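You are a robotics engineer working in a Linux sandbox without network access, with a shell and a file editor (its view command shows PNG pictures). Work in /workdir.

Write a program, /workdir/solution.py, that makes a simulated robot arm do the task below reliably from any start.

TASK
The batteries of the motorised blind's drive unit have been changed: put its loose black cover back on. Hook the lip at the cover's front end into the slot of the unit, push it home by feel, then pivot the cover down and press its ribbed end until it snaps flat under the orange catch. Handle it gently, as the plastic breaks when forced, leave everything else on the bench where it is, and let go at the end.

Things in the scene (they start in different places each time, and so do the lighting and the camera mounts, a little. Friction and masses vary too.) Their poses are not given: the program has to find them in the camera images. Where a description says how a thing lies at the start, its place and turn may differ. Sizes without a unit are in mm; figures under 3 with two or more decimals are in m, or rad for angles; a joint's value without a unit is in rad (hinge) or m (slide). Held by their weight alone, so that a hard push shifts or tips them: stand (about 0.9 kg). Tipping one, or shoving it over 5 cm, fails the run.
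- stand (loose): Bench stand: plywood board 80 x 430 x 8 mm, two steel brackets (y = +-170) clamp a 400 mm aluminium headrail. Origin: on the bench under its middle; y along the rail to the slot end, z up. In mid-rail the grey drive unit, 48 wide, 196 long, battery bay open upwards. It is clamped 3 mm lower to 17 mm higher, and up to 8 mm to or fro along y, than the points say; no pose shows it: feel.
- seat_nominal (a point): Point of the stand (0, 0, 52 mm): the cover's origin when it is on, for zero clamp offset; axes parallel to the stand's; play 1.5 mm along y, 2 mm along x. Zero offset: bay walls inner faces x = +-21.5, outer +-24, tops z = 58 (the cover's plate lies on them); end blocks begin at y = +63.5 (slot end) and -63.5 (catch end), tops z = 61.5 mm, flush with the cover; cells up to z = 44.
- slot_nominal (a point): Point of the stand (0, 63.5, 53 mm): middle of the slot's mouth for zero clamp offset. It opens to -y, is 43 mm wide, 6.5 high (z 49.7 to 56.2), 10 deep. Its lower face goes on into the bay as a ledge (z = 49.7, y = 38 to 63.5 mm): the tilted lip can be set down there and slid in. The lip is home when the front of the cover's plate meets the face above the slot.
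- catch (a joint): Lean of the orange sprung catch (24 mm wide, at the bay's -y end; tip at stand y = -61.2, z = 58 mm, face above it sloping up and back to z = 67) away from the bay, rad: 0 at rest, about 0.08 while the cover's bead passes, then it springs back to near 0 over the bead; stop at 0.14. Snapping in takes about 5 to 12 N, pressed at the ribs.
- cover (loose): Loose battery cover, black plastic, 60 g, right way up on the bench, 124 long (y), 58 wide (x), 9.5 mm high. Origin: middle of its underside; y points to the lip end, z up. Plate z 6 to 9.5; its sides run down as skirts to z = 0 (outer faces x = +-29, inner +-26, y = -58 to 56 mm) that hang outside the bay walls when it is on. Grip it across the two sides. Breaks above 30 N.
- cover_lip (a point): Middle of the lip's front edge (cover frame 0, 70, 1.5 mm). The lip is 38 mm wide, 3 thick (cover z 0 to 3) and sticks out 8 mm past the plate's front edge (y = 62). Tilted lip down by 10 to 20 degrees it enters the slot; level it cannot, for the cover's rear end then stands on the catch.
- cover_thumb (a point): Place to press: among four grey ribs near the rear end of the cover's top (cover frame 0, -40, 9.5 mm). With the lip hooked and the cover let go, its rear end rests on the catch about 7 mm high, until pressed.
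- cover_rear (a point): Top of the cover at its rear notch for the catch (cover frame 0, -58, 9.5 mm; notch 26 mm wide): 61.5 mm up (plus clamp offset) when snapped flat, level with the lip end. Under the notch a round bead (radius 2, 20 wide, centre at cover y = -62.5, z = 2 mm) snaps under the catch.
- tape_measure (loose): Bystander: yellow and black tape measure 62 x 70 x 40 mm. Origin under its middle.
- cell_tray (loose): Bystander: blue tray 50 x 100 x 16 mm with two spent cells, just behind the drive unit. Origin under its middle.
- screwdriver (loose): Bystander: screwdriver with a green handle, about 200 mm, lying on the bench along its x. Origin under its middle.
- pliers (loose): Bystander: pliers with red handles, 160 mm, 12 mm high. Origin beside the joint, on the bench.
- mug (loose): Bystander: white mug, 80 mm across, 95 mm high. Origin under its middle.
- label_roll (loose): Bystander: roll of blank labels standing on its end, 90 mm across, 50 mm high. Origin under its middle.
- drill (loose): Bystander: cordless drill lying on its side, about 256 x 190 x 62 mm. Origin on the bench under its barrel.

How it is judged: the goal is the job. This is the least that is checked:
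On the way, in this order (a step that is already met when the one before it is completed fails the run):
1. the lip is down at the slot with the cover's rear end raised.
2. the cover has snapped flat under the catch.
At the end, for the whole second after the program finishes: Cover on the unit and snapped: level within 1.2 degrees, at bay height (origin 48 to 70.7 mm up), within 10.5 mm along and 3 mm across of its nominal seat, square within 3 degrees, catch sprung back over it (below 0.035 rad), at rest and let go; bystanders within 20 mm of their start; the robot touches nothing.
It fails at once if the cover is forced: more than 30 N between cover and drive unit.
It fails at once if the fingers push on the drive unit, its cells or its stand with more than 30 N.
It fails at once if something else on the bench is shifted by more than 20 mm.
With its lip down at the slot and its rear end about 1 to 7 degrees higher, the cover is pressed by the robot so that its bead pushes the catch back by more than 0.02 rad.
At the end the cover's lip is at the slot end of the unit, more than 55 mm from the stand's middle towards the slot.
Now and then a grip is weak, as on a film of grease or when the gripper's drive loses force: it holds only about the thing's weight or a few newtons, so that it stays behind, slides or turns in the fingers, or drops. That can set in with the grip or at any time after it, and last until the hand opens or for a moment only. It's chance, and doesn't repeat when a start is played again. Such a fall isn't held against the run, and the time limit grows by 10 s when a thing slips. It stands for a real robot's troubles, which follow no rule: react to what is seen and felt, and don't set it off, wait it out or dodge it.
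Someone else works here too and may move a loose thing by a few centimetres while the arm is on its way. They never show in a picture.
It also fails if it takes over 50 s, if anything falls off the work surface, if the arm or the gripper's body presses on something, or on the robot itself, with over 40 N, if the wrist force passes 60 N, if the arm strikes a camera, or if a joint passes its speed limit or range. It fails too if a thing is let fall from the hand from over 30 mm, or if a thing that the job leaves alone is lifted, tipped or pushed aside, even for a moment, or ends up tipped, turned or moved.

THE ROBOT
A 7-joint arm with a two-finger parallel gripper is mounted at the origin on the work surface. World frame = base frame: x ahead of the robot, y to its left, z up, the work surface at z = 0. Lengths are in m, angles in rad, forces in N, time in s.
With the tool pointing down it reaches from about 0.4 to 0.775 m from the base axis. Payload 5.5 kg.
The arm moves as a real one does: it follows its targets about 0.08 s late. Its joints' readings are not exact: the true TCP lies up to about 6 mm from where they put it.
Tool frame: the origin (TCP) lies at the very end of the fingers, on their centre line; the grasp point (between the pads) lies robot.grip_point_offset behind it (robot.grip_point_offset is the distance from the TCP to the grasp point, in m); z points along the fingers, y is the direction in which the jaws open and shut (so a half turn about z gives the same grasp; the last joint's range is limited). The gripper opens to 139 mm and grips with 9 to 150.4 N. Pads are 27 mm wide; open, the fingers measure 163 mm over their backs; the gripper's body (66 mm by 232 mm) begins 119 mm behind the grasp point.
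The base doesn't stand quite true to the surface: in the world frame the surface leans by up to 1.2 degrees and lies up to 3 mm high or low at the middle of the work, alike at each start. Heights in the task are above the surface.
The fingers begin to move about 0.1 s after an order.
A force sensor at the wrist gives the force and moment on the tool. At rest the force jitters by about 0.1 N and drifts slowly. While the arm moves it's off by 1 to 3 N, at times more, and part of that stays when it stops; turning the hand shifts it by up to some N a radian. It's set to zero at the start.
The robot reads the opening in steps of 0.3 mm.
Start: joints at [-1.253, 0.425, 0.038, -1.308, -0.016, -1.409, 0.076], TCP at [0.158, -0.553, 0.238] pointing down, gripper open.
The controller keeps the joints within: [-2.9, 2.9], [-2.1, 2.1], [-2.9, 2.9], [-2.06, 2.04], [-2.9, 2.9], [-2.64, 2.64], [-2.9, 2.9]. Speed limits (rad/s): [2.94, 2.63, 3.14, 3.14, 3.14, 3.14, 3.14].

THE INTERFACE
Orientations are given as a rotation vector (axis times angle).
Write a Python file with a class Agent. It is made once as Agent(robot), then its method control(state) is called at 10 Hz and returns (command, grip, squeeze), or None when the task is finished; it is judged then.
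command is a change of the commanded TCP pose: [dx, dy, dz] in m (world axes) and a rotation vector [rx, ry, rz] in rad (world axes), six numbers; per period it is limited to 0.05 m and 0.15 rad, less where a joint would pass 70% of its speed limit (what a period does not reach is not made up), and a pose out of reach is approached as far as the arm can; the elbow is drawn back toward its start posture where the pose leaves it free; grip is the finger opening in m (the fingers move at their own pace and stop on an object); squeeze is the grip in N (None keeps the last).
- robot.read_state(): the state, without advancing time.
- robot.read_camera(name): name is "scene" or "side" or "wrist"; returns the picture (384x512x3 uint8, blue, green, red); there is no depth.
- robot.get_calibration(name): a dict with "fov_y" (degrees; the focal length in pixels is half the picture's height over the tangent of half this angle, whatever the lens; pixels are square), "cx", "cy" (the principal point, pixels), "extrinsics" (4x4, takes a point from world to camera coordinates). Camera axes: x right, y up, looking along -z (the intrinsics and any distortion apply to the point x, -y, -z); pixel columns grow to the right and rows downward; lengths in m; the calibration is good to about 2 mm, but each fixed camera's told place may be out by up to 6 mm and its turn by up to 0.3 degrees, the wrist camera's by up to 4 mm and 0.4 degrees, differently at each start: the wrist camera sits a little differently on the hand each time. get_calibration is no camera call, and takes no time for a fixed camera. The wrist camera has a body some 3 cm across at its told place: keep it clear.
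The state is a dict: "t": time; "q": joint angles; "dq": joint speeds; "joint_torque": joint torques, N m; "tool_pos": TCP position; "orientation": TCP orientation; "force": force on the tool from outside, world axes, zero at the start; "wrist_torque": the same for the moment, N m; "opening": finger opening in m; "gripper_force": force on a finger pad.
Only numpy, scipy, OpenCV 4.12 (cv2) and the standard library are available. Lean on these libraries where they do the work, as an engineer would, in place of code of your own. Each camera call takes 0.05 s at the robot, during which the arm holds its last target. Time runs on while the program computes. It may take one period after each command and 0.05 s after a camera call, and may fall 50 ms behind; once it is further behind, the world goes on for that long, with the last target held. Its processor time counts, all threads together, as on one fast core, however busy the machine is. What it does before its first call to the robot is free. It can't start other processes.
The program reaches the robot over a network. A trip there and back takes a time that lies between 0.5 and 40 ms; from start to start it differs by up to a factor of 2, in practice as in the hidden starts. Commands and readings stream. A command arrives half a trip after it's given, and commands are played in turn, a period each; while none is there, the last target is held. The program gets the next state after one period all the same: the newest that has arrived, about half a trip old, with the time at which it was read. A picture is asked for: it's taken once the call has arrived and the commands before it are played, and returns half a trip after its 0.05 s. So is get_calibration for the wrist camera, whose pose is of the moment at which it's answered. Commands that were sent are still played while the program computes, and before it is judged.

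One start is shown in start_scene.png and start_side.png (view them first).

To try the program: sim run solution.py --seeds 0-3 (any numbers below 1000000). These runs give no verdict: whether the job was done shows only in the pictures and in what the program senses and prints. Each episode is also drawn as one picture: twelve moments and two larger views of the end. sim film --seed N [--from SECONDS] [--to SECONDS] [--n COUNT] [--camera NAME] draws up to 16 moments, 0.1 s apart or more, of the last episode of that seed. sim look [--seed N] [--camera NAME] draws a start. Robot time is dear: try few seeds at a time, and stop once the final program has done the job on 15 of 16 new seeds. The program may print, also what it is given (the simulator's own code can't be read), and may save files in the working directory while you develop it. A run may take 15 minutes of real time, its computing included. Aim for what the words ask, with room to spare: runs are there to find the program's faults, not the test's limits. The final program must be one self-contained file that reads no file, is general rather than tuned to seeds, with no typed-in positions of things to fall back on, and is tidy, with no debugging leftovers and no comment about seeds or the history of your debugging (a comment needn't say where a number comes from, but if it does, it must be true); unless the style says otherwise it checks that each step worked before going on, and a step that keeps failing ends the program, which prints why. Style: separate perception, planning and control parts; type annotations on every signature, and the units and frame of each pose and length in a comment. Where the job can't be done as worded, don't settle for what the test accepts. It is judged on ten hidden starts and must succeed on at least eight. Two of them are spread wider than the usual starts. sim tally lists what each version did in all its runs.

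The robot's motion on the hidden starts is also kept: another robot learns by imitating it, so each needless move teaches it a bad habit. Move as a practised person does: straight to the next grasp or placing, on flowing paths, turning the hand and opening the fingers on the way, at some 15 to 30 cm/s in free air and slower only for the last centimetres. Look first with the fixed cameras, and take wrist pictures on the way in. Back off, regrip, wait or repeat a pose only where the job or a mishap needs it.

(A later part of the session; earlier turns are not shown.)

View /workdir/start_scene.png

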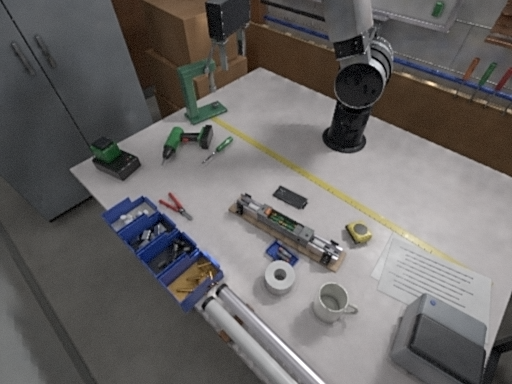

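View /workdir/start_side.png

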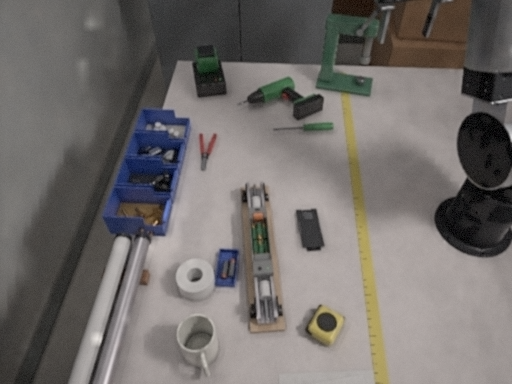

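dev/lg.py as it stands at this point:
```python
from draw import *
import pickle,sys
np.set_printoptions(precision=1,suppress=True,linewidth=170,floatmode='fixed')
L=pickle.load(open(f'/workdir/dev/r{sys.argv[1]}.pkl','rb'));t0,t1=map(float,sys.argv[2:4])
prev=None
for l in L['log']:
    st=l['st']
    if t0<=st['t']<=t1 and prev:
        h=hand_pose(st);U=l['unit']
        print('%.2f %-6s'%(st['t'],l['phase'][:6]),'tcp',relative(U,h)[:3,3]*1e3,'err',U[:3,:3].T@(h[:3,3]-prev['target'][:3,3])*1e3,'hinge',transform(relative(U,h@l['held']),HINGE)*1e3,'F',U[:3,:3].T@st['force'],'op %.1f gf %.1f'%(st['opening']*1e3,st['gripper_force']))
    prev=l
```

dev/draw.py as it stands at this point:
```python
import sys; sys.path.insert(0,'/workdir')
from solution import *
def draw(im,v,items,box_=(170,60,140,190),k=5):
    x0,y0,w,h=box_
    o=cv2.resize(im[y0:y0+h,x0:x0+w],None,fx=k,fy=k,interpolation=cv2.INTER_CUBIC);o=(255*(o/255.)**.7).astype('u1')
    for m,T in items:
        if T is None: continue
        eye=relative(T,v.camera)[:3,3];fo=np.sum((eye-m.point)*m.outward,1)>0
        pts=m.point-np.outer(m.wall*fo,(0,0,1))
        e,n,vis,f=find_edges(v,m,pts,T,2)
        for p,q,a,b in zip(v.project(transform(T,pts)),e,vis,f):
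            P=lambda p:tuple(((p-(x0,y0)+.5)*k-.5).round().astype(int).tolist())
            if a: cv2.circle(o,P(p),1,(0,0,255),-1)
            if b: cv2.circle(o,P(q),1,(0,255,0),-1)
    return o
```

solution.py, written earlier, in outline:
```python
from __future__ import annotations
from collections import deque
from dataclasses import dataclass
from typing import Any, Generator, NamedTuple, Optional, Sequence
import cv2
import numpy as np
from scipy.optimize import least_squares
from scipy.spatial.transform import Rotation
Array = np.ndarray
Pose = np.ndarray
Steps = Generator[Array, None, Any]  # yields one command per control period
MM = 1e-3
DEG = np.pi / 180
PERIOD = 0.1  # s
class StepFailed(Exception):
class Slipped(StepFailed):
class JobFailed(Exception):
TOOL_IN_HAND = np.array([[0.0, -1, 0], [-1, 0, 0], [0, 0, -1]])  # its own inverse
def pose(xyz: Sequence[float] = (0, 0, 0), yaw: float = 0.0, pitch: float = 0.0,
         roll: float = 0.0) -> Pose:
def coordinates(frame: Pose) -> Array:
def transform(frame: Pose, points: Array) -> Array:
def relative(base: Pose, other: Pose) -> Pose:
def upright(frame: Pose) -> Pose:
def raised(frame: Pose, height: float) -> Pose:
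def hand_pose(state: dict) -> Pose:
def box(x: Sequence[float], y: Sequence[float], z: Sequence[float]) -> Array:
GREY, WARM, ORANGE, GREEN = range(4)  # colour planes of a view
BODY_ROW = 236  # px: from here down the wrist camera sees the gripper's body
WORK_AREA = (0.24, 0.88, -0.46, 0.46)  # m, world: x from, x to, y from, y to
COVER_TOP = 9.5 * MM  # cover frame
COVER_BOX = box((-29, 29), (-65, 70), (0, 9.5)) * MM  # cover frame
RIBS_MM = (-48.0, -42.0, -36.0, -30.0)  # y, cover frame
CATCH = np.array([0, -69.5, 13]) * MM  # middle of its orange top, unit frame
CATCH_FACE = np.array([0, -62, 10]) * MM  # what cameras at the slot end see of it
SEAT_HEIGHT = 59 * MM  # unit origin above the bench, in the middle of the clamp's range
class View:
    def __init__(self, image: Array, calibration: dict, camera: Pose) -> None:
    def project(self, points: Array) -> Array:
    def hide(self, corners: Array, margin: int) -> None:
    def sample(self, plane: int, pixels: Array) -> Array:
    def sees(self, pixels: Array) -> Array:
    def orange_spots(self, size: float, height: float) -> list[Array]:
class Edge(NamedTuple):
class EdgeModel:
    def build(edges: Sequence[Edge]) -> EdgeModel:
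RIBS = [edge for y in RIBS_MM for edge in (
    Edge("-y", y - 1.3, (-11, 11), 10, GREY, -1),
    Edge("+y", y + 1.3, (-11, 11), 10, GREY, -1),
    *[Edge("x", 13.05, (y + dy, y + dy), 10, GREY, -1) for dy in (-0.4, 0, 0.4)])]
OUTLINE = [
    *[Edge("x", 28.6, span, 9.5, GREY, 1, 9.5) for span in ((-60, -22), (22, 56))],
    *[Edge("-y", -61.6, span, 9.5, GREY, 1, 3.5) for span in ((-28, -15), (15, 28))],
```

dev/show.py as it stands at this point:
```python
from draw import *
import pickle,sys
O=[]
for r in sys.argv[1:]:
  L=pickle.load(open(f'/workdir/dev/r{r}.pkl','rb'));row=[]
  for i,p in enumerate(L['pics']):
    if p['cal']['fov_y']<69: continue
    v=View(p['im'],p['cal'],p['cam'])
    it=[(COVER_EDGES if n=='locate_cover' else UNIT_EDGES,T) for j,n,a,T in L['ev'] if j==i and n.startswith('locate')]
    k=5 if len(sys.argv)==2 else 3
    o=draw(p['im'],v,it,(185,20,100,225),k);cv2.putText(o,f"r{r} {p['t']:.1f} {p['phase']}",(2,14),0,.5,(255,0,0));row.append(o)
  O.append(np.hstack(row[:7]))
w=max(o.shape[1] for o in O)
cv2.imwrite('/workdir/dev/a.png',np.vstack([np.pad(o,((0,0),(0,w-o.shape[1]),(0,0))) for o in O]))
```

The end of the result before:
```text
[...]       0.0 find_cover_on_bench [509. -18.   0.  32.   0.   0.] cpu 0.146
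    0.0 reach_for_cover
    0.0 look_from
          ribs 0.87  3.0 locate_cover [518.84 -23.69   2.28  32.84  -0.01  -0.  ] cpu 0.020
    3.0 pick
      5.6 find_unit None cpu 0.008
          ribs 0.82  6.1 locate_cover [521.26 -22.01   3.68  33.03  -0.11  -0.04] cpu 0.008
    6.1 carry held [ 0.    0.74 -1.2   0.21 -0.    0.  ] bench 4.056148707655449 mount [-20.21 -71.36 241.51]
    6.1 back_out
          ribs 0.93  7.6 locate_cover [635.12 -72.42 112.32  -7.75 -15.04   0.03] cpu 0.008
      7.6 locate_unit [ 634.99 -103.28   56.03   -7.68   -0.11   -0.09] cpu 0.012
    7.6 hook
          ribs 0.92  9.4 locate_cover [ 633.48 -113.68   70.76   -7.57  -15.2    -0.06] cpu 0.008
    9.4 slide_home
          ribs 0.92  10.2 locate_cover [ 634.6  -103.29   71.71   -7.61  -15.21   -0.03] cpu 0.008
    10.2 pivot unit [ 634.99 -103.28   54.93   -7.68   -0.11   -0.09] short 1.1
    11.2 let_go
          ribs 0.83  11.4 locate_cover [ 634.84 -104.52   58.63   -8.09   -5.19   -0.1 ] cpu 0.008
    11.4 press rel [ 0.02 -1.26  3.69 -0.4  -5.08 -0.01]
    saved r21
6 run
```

```bash
cd /workdir; python3 dev/lg.py 19 8.9 30; cat > dev/pl.py <<'E'
from draw import *
import pickle,sys
O=[]
for r in sys.argv[1:]:
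    L=pickle.load(open(f'/workdir/dev/r{r}.pkl','rb'))['log'];im=np.full((200,1800,3),255,'u1');k=1800/max(18,L[-1]['st']['t'])
    t=np.array([l['st']['t'] for l in L]);F=np.array([l['unit'][:3,:3].T@l['st']['force'] for l in L]);p=np.array([l['st']['tool_pos'] for l in L])
    sp=np.r_[0,np.linalg.norm(np.diff(p,axis=0),axis=1)/np.diff(t)]
    for y in(-5,0,5,10,15,20): cv2.line(im,(0,150-7*y),(1800,150-7*y),(220,220,220))
    for v,c in((F[:,0],(0,0,255)),(F[:,1],(0,160,0)),(F[:,2],(255,0,0)),(sp*50,(120,120,120))): cv2.polylines(im,[np.c_[t*k,150-7*v].astype('i4')],False,c,1,cv2.LINE_AA)
    for a,b in zip(L,L[1:]):
        if a['phase']!=b['phase']: cv2.putText(im,'|'+b['phase'][:5],(int(b['st']['t']*k),12),0,.4,(0,0,0))
    cv2.putText(im,'r'+r,(0,14),0,.5,(0,0,0));O.append(im)
cv2.imwrite('/workdir/dev/a.png',np.vstack(O))
E
python3 dev/pl.py 16 17 18 19 20 21
```

View /workdir/dev/a.png

```text
Traceback (most recent call last):
  File "/workdir/dev/lg.py", line 4, in <module>
    L=pickle.load(open(f'/workdir/dev/r{sys.argv[1]}.pkl','rb'));t0,t1=map(float,sys.argv[2:4])
ModuleNotFoundError: No module named 'program'
Traceback (most recent call last):
  File "/workdir/dev/pl.py", line 5, in <module>
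    L=pickle.load(open(f'/workdir/dev/r{r}.pkl','rb'))['log'];im=np.full((200,1800,3),255,'u1');k=1800/max(18,L[-1]['st']['t'])
      ~~~~~~~~~~~^^^^^^^^^^^^^^^^^^^^^^^^^^^^^^^^^^^^^
ModuleNotFoundError: No module named 'program'
```

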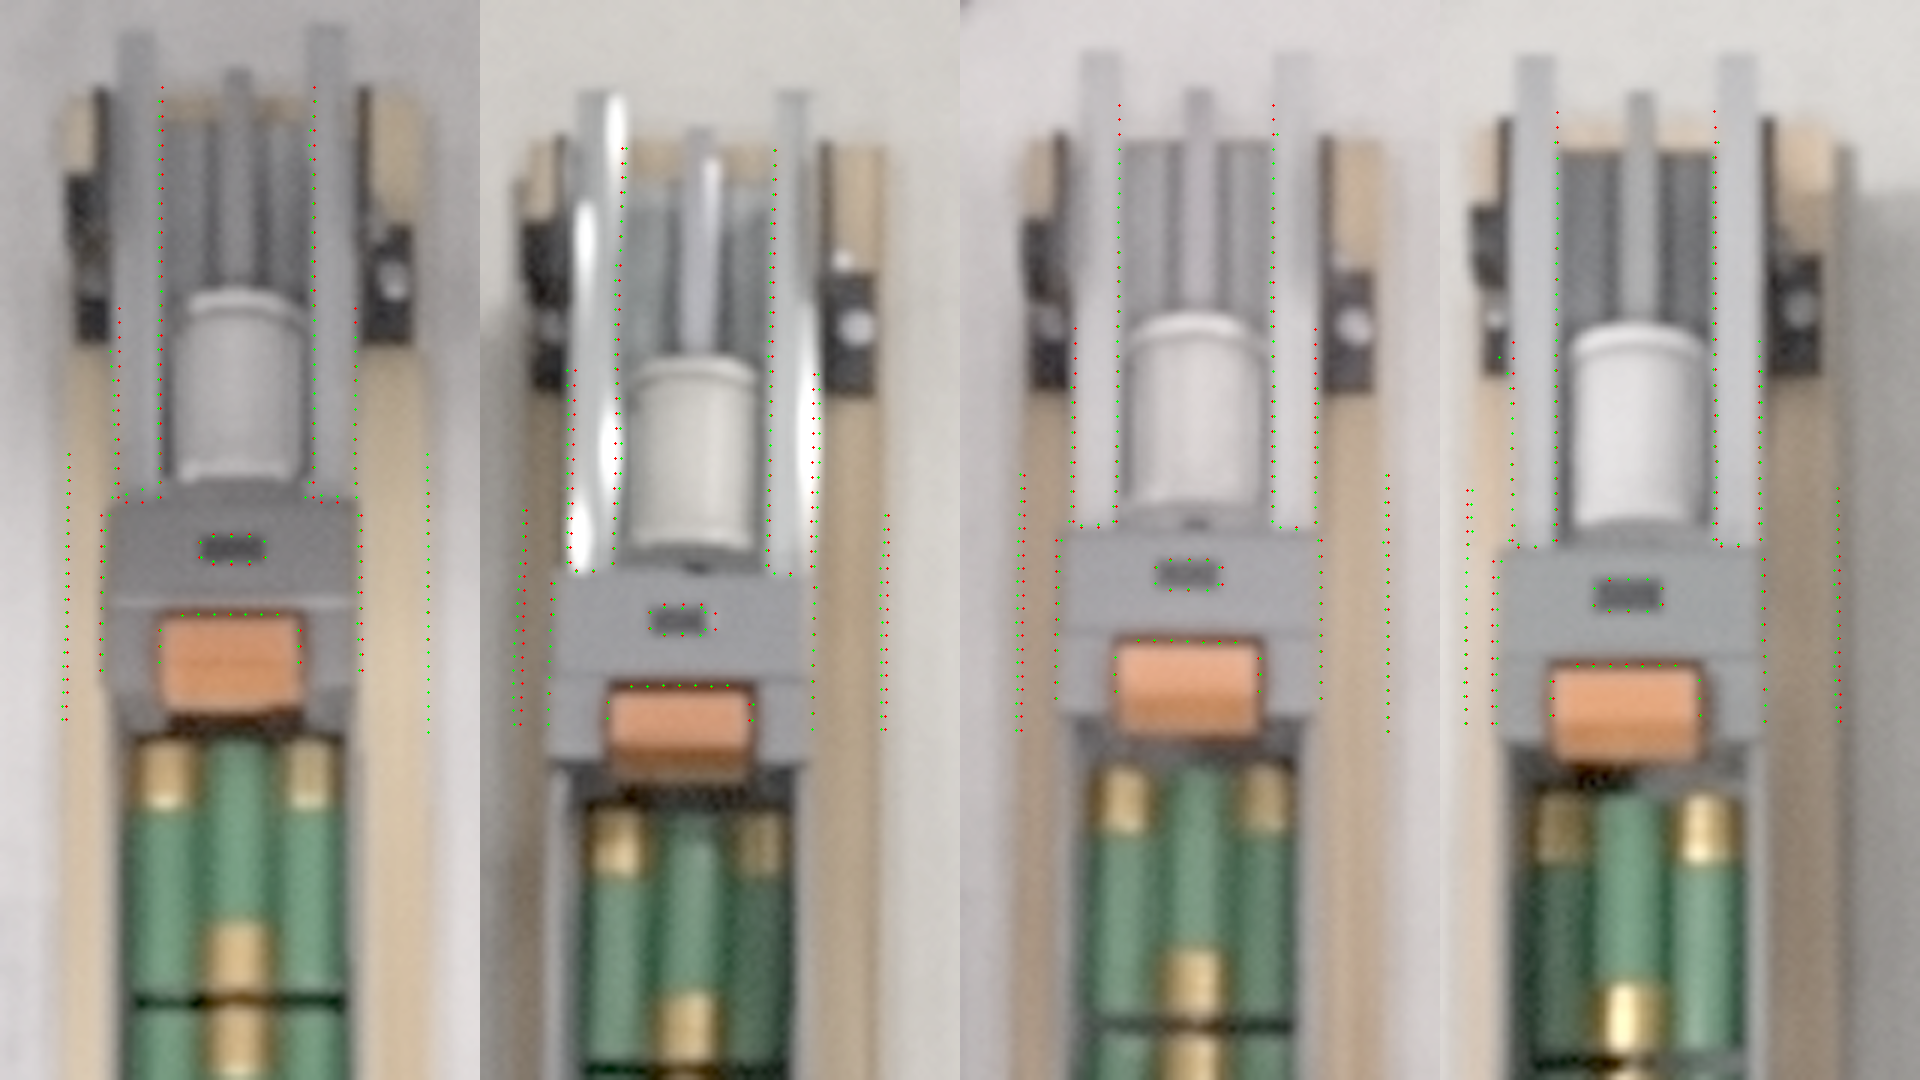

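```bash
cd /workdir; echo "import solution as _s; sys.modules['program']=_s" >> dev/draw.py; python3 dev/lg.py 19 8.9 30; python3 dev/pl.py 16 17 18 19 20 21
```

View /workdir/dev/a.png

```text
8.91 hook   tcp [ -1.0 -10.4  24.1] err [-1.0 -1.6  0.9] hinge [-0.9 50.0 13.0] F [-0.3 -0.5 -1.3] op 58.0 gf 14.7
9.01 hook   tcp [ -0.3 -10.0  23.2] err [-0.3 -1.2  1.2] hinge [-0.2 50.4 12.1] F [ 0.3  0.1 -0.5] op 58.0 gf 14.7
9.11 hook   tcp [ 0.3 -9.5 23.0] err [ 0.3 -0.6  1.9] hinge [ 0.3 50.9 11.9] F [-0.0  0.1 -0.7] op 58.0 gf 14.7
9.21 hook   tcp [ 0.4 -9.2 22.2] err [ 0.4 -0.3  2.0] hinge [ 0.4 51.3 11.1] F [-0.0 -0.4 -0.5] op 58.0 gf 14.7
9.31 hook   tcp [ 0.2 -9.2 21.0] err [ 0.2 -0.4  1.7] hinge [ 0.2 51.2  9.9] F [ 0.4 -0.3 -0.5] op 58.0 gf 14.7
9.41 hook   tcp [ 0.1 -9.2 19.9] err [ 0.1 -0.3  1.4] hinge [ 0.1 51.3  8.8] F [ 0.3 -0.2 -0.8] op 58.0 gf 14.7
9.51 hook   tcp [-0.0 -9.2 18.8] err [ 0.0 -0.3  1.3] hinge [-0.0 51.3  7.7] F [-0.1 -0.2 -1.0] op 58.0 gf 14.7
9.61 hook   tcp [-0.0 -9.3 17.9] err [-0.0 -0.4  1.3] hinge [-0.0 51.2  6.8] F [ 0.1 -0.3 -0.6] op 58.0 gf 14.7
9.71 hook   tcp [-0.0 -9.3 17.0] err [-0.0 -0.4  1.3] hinge [-0.0 51.2  5.9] F [-0.1  0.1 -0.7] op 58.0 gf 14.7
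9.81 hook   tcp [-0.0 -9.3 16.1] err [-0.0 -0.4  1.3] hinge [-0.0 51.2  5.0] F [ 0.1 -0.2 -0.5] op 58.0 gf 14.7
9.91 hook   tcp [-0.0 -9.3 15.2] err [-0.0 -0.4  1.3] hinge [-0.0 51.2  4.1] F [-0.1  0.1 -0.6] op 58.0 gf 14.7
10.01 hook   tcp [-0.0 -9.2 14.3] err [-0.0 -0.4  1.3] hinge [-0.0 51.2  3.2] F [-0.1 -0.1 -0.7] op 58.0 gf 14.7
10.11 hook   tcp [-0.0 -9.3 13.4] err [ 0.0 -0.4  1.3] hinge [-0.0 51.2  2.4] F [ 0.0  0.1 -0.3] op 58.0 gf 14.7
10.21 hook   tcp [-0.0 -9.3 12.6] err [ 0.0 -0.4  1.3] hinge [-0.0 51.2  1.5] F [-0.1 -0.3 -0.4] op 58.0 gf 14.7
10.31 slide_ tcp [-0.0 -9.3 11.7] err [ 0.0 -0.5  1.4] hinge [-0.0 51.1  0.6] F [-0.2 -0.3  1.2] op 57.7 gf 20.0
10.47 slide_ tcp [ 0.0 -9.3 11.1] err [ 0.1 -2.0  0.8] hinge [ 0.0 51.2 -0.0] F [-0.3 -1.5  3.5] op 57.7 gf 20.0
10.57 slide_ tcp [ 0.1 -8.0 11.1] err [ 0.1 -2.3  0.5] hinge [ 0.1 52.4  0.0] F [-0.2 -1.6  3.3] op 57.7 gf 20.0
10.67 slide_ tcp [ 0.4 -5.9 11.1] err [ 0.5 -1.9  0.3] hinge [ 0.4 54.5  0.0] F [-0.3 -1.6  3.1] op 57.7 gf 20.0
10.77 slide_ tcp [ 0.6 -4.1 11.1] err [ 0.7 -1.6  0.0] hinge [ 0.6 56.4  0.1] F [-0.2 -1.3  3.0] op 57.7 gf 20.0
10.87 slide_ tcp [ 0.3 -2.3 11.2] err [ 0.3 -1.5 -0.1] hinge [ 0.2 58.1  0.1] F [ 0.1 -1.2  3.1] op 57.7 gf 20.0
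10.97 slide_ tcp [-0.0 -0.9 11.2] err [-0.0 -0.7 -0.3] hinge [-0.1 59.6  0.2] F [-0.0 -1.1  2.9] op 57.7 gf 20.0
11.07 slide_ tcp [-0.4 -0.2 11.3] err [-0.3 -0.6 -0.5] hinge [-0.4 60.2  0.2] F [ 0.2 -0.8  2.7] op 57.7 gf 20.0
11.17 slide_ tcp [-0.7  0.0 11.4] err [-0.6 -0.9 -0.5] hinge [-0.7 60.5  0.3] F [ 1.2 -2.0  2.2] op 57.7 gf 20.0
11.27 slide_ tcp [-0.8  0.1 17.1] err [-0.8 -1.4 -0.2] hinge [-0.8 60.6  6.0] F [ 0.7 -3.8  0.4] op 57.7 gf 20.0
11.43 pivot  tcp [-0.8  0.5 17.1] err [-0.8 -1.6  0.3] hinge [-0.7 60.9  6.0] F [ 0.0 -5.1 -1.1] op 57.7 gf 20.0
11.53 pivot  tcp [-0.7  1.2 17.1] err [-0.7  0.4  0.3] hinge [-0.6 61.7  6.1] F [-0.3 -3.6 -0.9] op 57.7 gf 20.0
11.63 pivot  tcp [-0.4  1.2 16.9] err [-0.4  0.8  1.0] hinge [-0.5 61.8  6.3] F [-0.8 -4.7 -1.6] op 57.7 gf 20.0
11.73 pivot  tcp [-0.2  1.1 15.9] err [-0.2  1.3  1.5] hinge [-0.4 61.8  6.4] F [-0.7 -3.1 -0.9] op 57.7 gf 20.0
11.83 pivot  tcp [ 0.3  0.8 14.6] err [0.3 1.4 1.8] hinge [ 0.2 61.8  6.6] F [ 0.5 -0.9 -0.5] op 57.7 gf 20.0
11.93 pivot  tcp [ 0.4 -0.1 13.0] err [0.4 0.7 2.1] hinge [ 0.3 61.1  6.8] F [ 0.3 -0.3 -0.2] op 57.7 gf 20.0
12.03 pivot  tcp [ 0.1 -1.3 11.3] err [ 0.1 -0.4  2.2] hinge [ 0.2 60.0  6.9] F [-0.6  0.2 -0.1] op 57.7 gf 20.0
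12.13 pivot  tcp [ 0.2 -1.9 10.1] err [ 0.2 -0.9  2.4] hinge [ 0.3 59.6  7.3] F [0.1 1.7 1.8] op 57.7 gf 20.0
12.23 pivot  tcp [ 0.4 -2.2  9.5] err [ 0.4 -1.2  2.7] hinge [ 0.6 59.3  8.0] F [-0.2  2.7  1.3] op 57.7 gf 20.0
12.33 let_go tcp [ 0.4 -2.3  8.5] err [ 0.4 -1.3  2.1] hinge [ 0.5 59.2  7.8] F [0.3 2.9 3.8] op 57.7 gf 20.0
12.43 let_go tcp [ 0.4 -1.8  7.7] err [ 0.4 -0.9  1.3] hinge [ 0.4 59.6  7.3] F [0.1 2.8 3.8] op 57.7 gf 20.0
12.53 press  tcp [ 0.1 -1.6  7.1] err [ 0.1 -0.6  0.7] hinge [ 0.1 59.9  6.7] F [-0.1 -0.2  0.1] op 66.0 gf 0.0
12.70 press  tcp [-0.5 -1.0  7.3] err [-0.5  0.2 -3.4] hinge [-0.5 60.5  6.9] F [-0.5 -0.1 -0.4] op 68.0 gf 0.0
12.80 press  tcp [-1.3 -1.0 11.1] err [-1.3  2.9 -9.1] hinge [-1.4 60.4 10.8] F [-1.4  1.1 -1.5] op 68.0 gf 0.0
12.90 press  tcp [-0.4 -3.6 20.9] err [-0.3  6.7 -7.9] hinge [-0.6 57.8 21.2] F [-0.7  2.0 -0.5] op 68.0 gf 0.0
13.00 press  tcp [  1.0 -10.8  31.5] err [ 1.2  8.6 -3.0] hinge [ 0.8 50.7 32.7] F [-0.4  0.4  0.5] op 68.0 gf 0.0
13.10 press  tcp [  1.3 -21.7  38.0] err [1.7 8.1 2.6] hinge [ 1.3 39.7 40.5] F [-0.0  0.2  1.5] op 68.0 gf 0.0
13.20 press  tcp [  1.1 -33.4  39.0] err [1.6 1.9 7.1] hinge [ 1.4 27.9 42.8] F [ 0.5 -0.9  1.3] op 51.9 gf 0.0
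13.30 press  tcp [ -0.7 -39.8  33.6] err [-0.2 -2.9  4.9] hinge [-0.2 21.5 38.3] F [-0.0 -2.9 -0.5] op 24.4 gf 0.0
13.40 press  tcp [ -2.0 -39.2  28.7] err [-1.5 -2.0  1.8] hinge [-1.7 22.1 33.6] F [-0.3  0.4 -1.1] op 3.7 gf 0.0
13.50 press  tcp [ -0.9 -37.9  27.1] err [-0.4 -0.8  1.3] hinge [-0.7 23.3 32.1] F [-0.2  0.2 -0.4] op 0.6 gf 0.0
13.60 press  tcp [ -0.2 -36.8  26.6] err [0.3 0.4 1.4] hinge [-0.1 24.5 31.7] F [ 0.1  0.3 -0.0] op 0.6 gf 0.0
13.70 press  tcp [  0.2 -36.3  26.3] err [0.7 0.9 1.7] hinge [ 0.2 25.0 31.4] F [-0.1  0.1  0.1] op 0.6 gf 0.0
13.80 press  tcp [  0.1 -36.5  25.7] err [0.6 0.7 1.7] hinge [ 0.2 24.7 30.8] F [ 0.1 -0.2  0.4] op 0.6 gf 0.0
13.90 press  tcp [ -0.2 -37.0  24.8] err [0.3 0.2 1.4] hinge [-0.1 24.3 29.9] F [-0.2 -0.2  0.3] op 0.6 gf 0.0
14.00 press  tcp [ -0.4 -37.3  24.0] err [ 0.1 -0.1  1.2] hinge [-0.3 24.0 29.0] F [-0.3  0.2 -0.3] op 0.6 gf 0.0
14.10 press  tcp [ -0.5 -37.4  23.3] err [ 0.0 -0.3  1.1] hinge [-0.3 23.8 28.3] F [-0.3  0.0  0.1] op 0.6 gf 0.0
14.20 press  tcp [ -0.5 -37.6  22.7] err [-0.0 -0.4  1.1] hinge [-0.4 23.7 27.7] F [0.1 0.1 0.3] op 0.6 gf 0.0
14.30 press  tcp [ -0.5 -37.6  22.1] err [-0.0 -0.4  1.1] hinge [-0.4 23.7 27.2] F [-0.1  0.0  0.1] op 0.6 gf 0.0
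14.40 press  tcp [ -0.5 -37.6  21.5] err [-0.0 -0.4  1.1] hinge [-0.4 23.7 26.6] F [-0.2  0.1  0.0] op 0.6 gf 0.0
14.50 press  tcp [ -0.5 -37.6  20.9] err [-0.0 -0.4  1.1] hinge [-0.4 23.7 25.9] F [ 0.1 -0.0  0.2] op 0.6 gf 0.0
14.60 press  tcp [ -0.5 -37.5  20.3] err [-0.0 -0.4  1.1] hinge [-0.4 23.7 25.3] F [-0.0  0.0  0.1] op 0.6 gf 0.0
14.70 press  tcp [ -0.5 -37.6  19.7] err [-0.0 -0.4  1.1] hinge [-0.4 23.7 24.7] F [ 0.2 -0.2  0.2] op 0.6 gf 0.0
14.80 press  tcp [ -0.5 -37.6  19.1] err [ 0.0 -0.4  1.1] hinge [-0.4 23.7 24.1] F [-0.0  0.1  0.1] op 0.6 gf 0.0
14.90 press  tcp [ -0.5 -37.5  18.5] err [-0.0 -0.4  1.1] hinge [-0.4 23.7 23.5] F [-0.2  0.2  0.3] op 0.6 gf 0.0
15.00 press  tcp [ -0.5 -37.6  18.0] err [ 0.0 -0.5  1.1] hinge [-0.4 23.6 23.0] F [-0.2  0.1  2.1] op 0.6 gf 0.9
15.10 press  tcp [ -0.5 -37.6  17.5] err [ 0.1 -0.4  1.2] hinge [-0.3 23.7 22.5] F [-0.1  0.3  2.2] op 0.6 gf 1.0
15.20 press  tcp [ -0.4 -37.6  16.9] err [ 0.1 -0.5  1.3] hinge [-0.3 23.6 21.9] F [0.1 0.4 3.1] op 0.6 gf 1.5
15.30 press  tcp [ -0.5 -37.7  16.2] err [ 0.0 -0.5  1.2] hinge [-0.4 23.6 21.2] F [-0.1 -0.3  1.2] op 0.6 gf 0.5
15.40 press  tcp [ -0.6 -37.6  15.5] err [-0.0 -0.5  1.0] hinge [-0.4 23.6 20.5] F [ 0.4 -0.3  0.5] op 0.6 gf 0.2
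15.50 press  tcp [ -0.6 -37.6  14.8] err [-0.1 -0.4  0.9] hinge [-0.5 23.7 19.8] F [ 0.1 -0.4  0.4] op 0.6 gf 0.2
15.60 press  tcp [ -0.6 -37.5  14.2] err [-0.1 -0.3  0.9] hinge [-0.4 23.8 19.2] F [ 0.1  0.1 -0.1] op 0.6 gf 0.0
15.70 press  tcp [ -0.6 -37.5  13.7] err [-0.0 -0.3  1.0] hinge [-0.4 23.8 18.7] F [-0.0  0.3  0.2] op 0.6 gf 0.0
15.80 press  tcp [ -0.6 -37.5  13.1] err [-0.0 -0.3  1.0] hinge [-0.4 23.8 18.1] F [ 0.1 -0.0  0.2] op 0.6 gf 0.0
15.90 press  tcp [ -0.6 -37.5  12.5] err [-0.1 -0.3  1.0] hinge [-0.4 23.8 17.5] F [ 0.1  0.1 -0.2] op 0.6 gf 0.0
16.00 press  tcp [ -0.5 -37.6  11.9] err [ 0.0 -0.4  1.1] hinge [-0.4 23.7 16.9] F [-0.2  0.1  2.8] op 0.6 gf 1.6
16.10 press  tcp [ -0.4 -37.6  11.8] err [ 0.1 -0.4  1.6] hinge [-0.3 23.7 16.8] F [-2.4  1.6 10.5] op 0.6 gf 5.2
16.20 press  tcp [ -0.5 -37.7  11.8] err [ 0.1 -0.5 -2.3] hinge [-0.3 23.6 16.8] F [-1.8  1.1 10.5] op 0.6 gf 5.3
16.30 press  tcp [ -1.9 -37.5  14.1] err [ -1.4  -0.3 -10.1] hinge [-1.7 23.8 19.2] F [-1.1 -1.2 -2.2] op 0.6 gf 0.0
16.40 press  tcp [ -2.0 -36.9  24.4] err [ -1.5   0.3 -13.2] hinge [-1.8 24.4 29.5] F [ 0.3 -0.5 -0.9] op 0.6 gf 0.0
16.50 press  tcp [ -0.3 -36.5  39.7] err [ 0.1  0.7 -9.9] hinge [-0.2 24.7 44.8] F [0.1 1.0 0.2] op 0.6 gf 0.0
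16.60 press  tcp [  0.7 -37.2  52.9] err [ 1.2  0.0 -3.7] hinge [ 0.8 24.1 57.9] F [ 0.6 -0.7  1.2] op 0.6 gf 0.0
16.70 press  tcp [  0.5 -37.5  59.5] err [ 1.0 -0.3 -0.8] hinge [ 0.7 23.7 64.4] F [ 0.2 -0.4  0.9] op 0.6 gf 0.0
```

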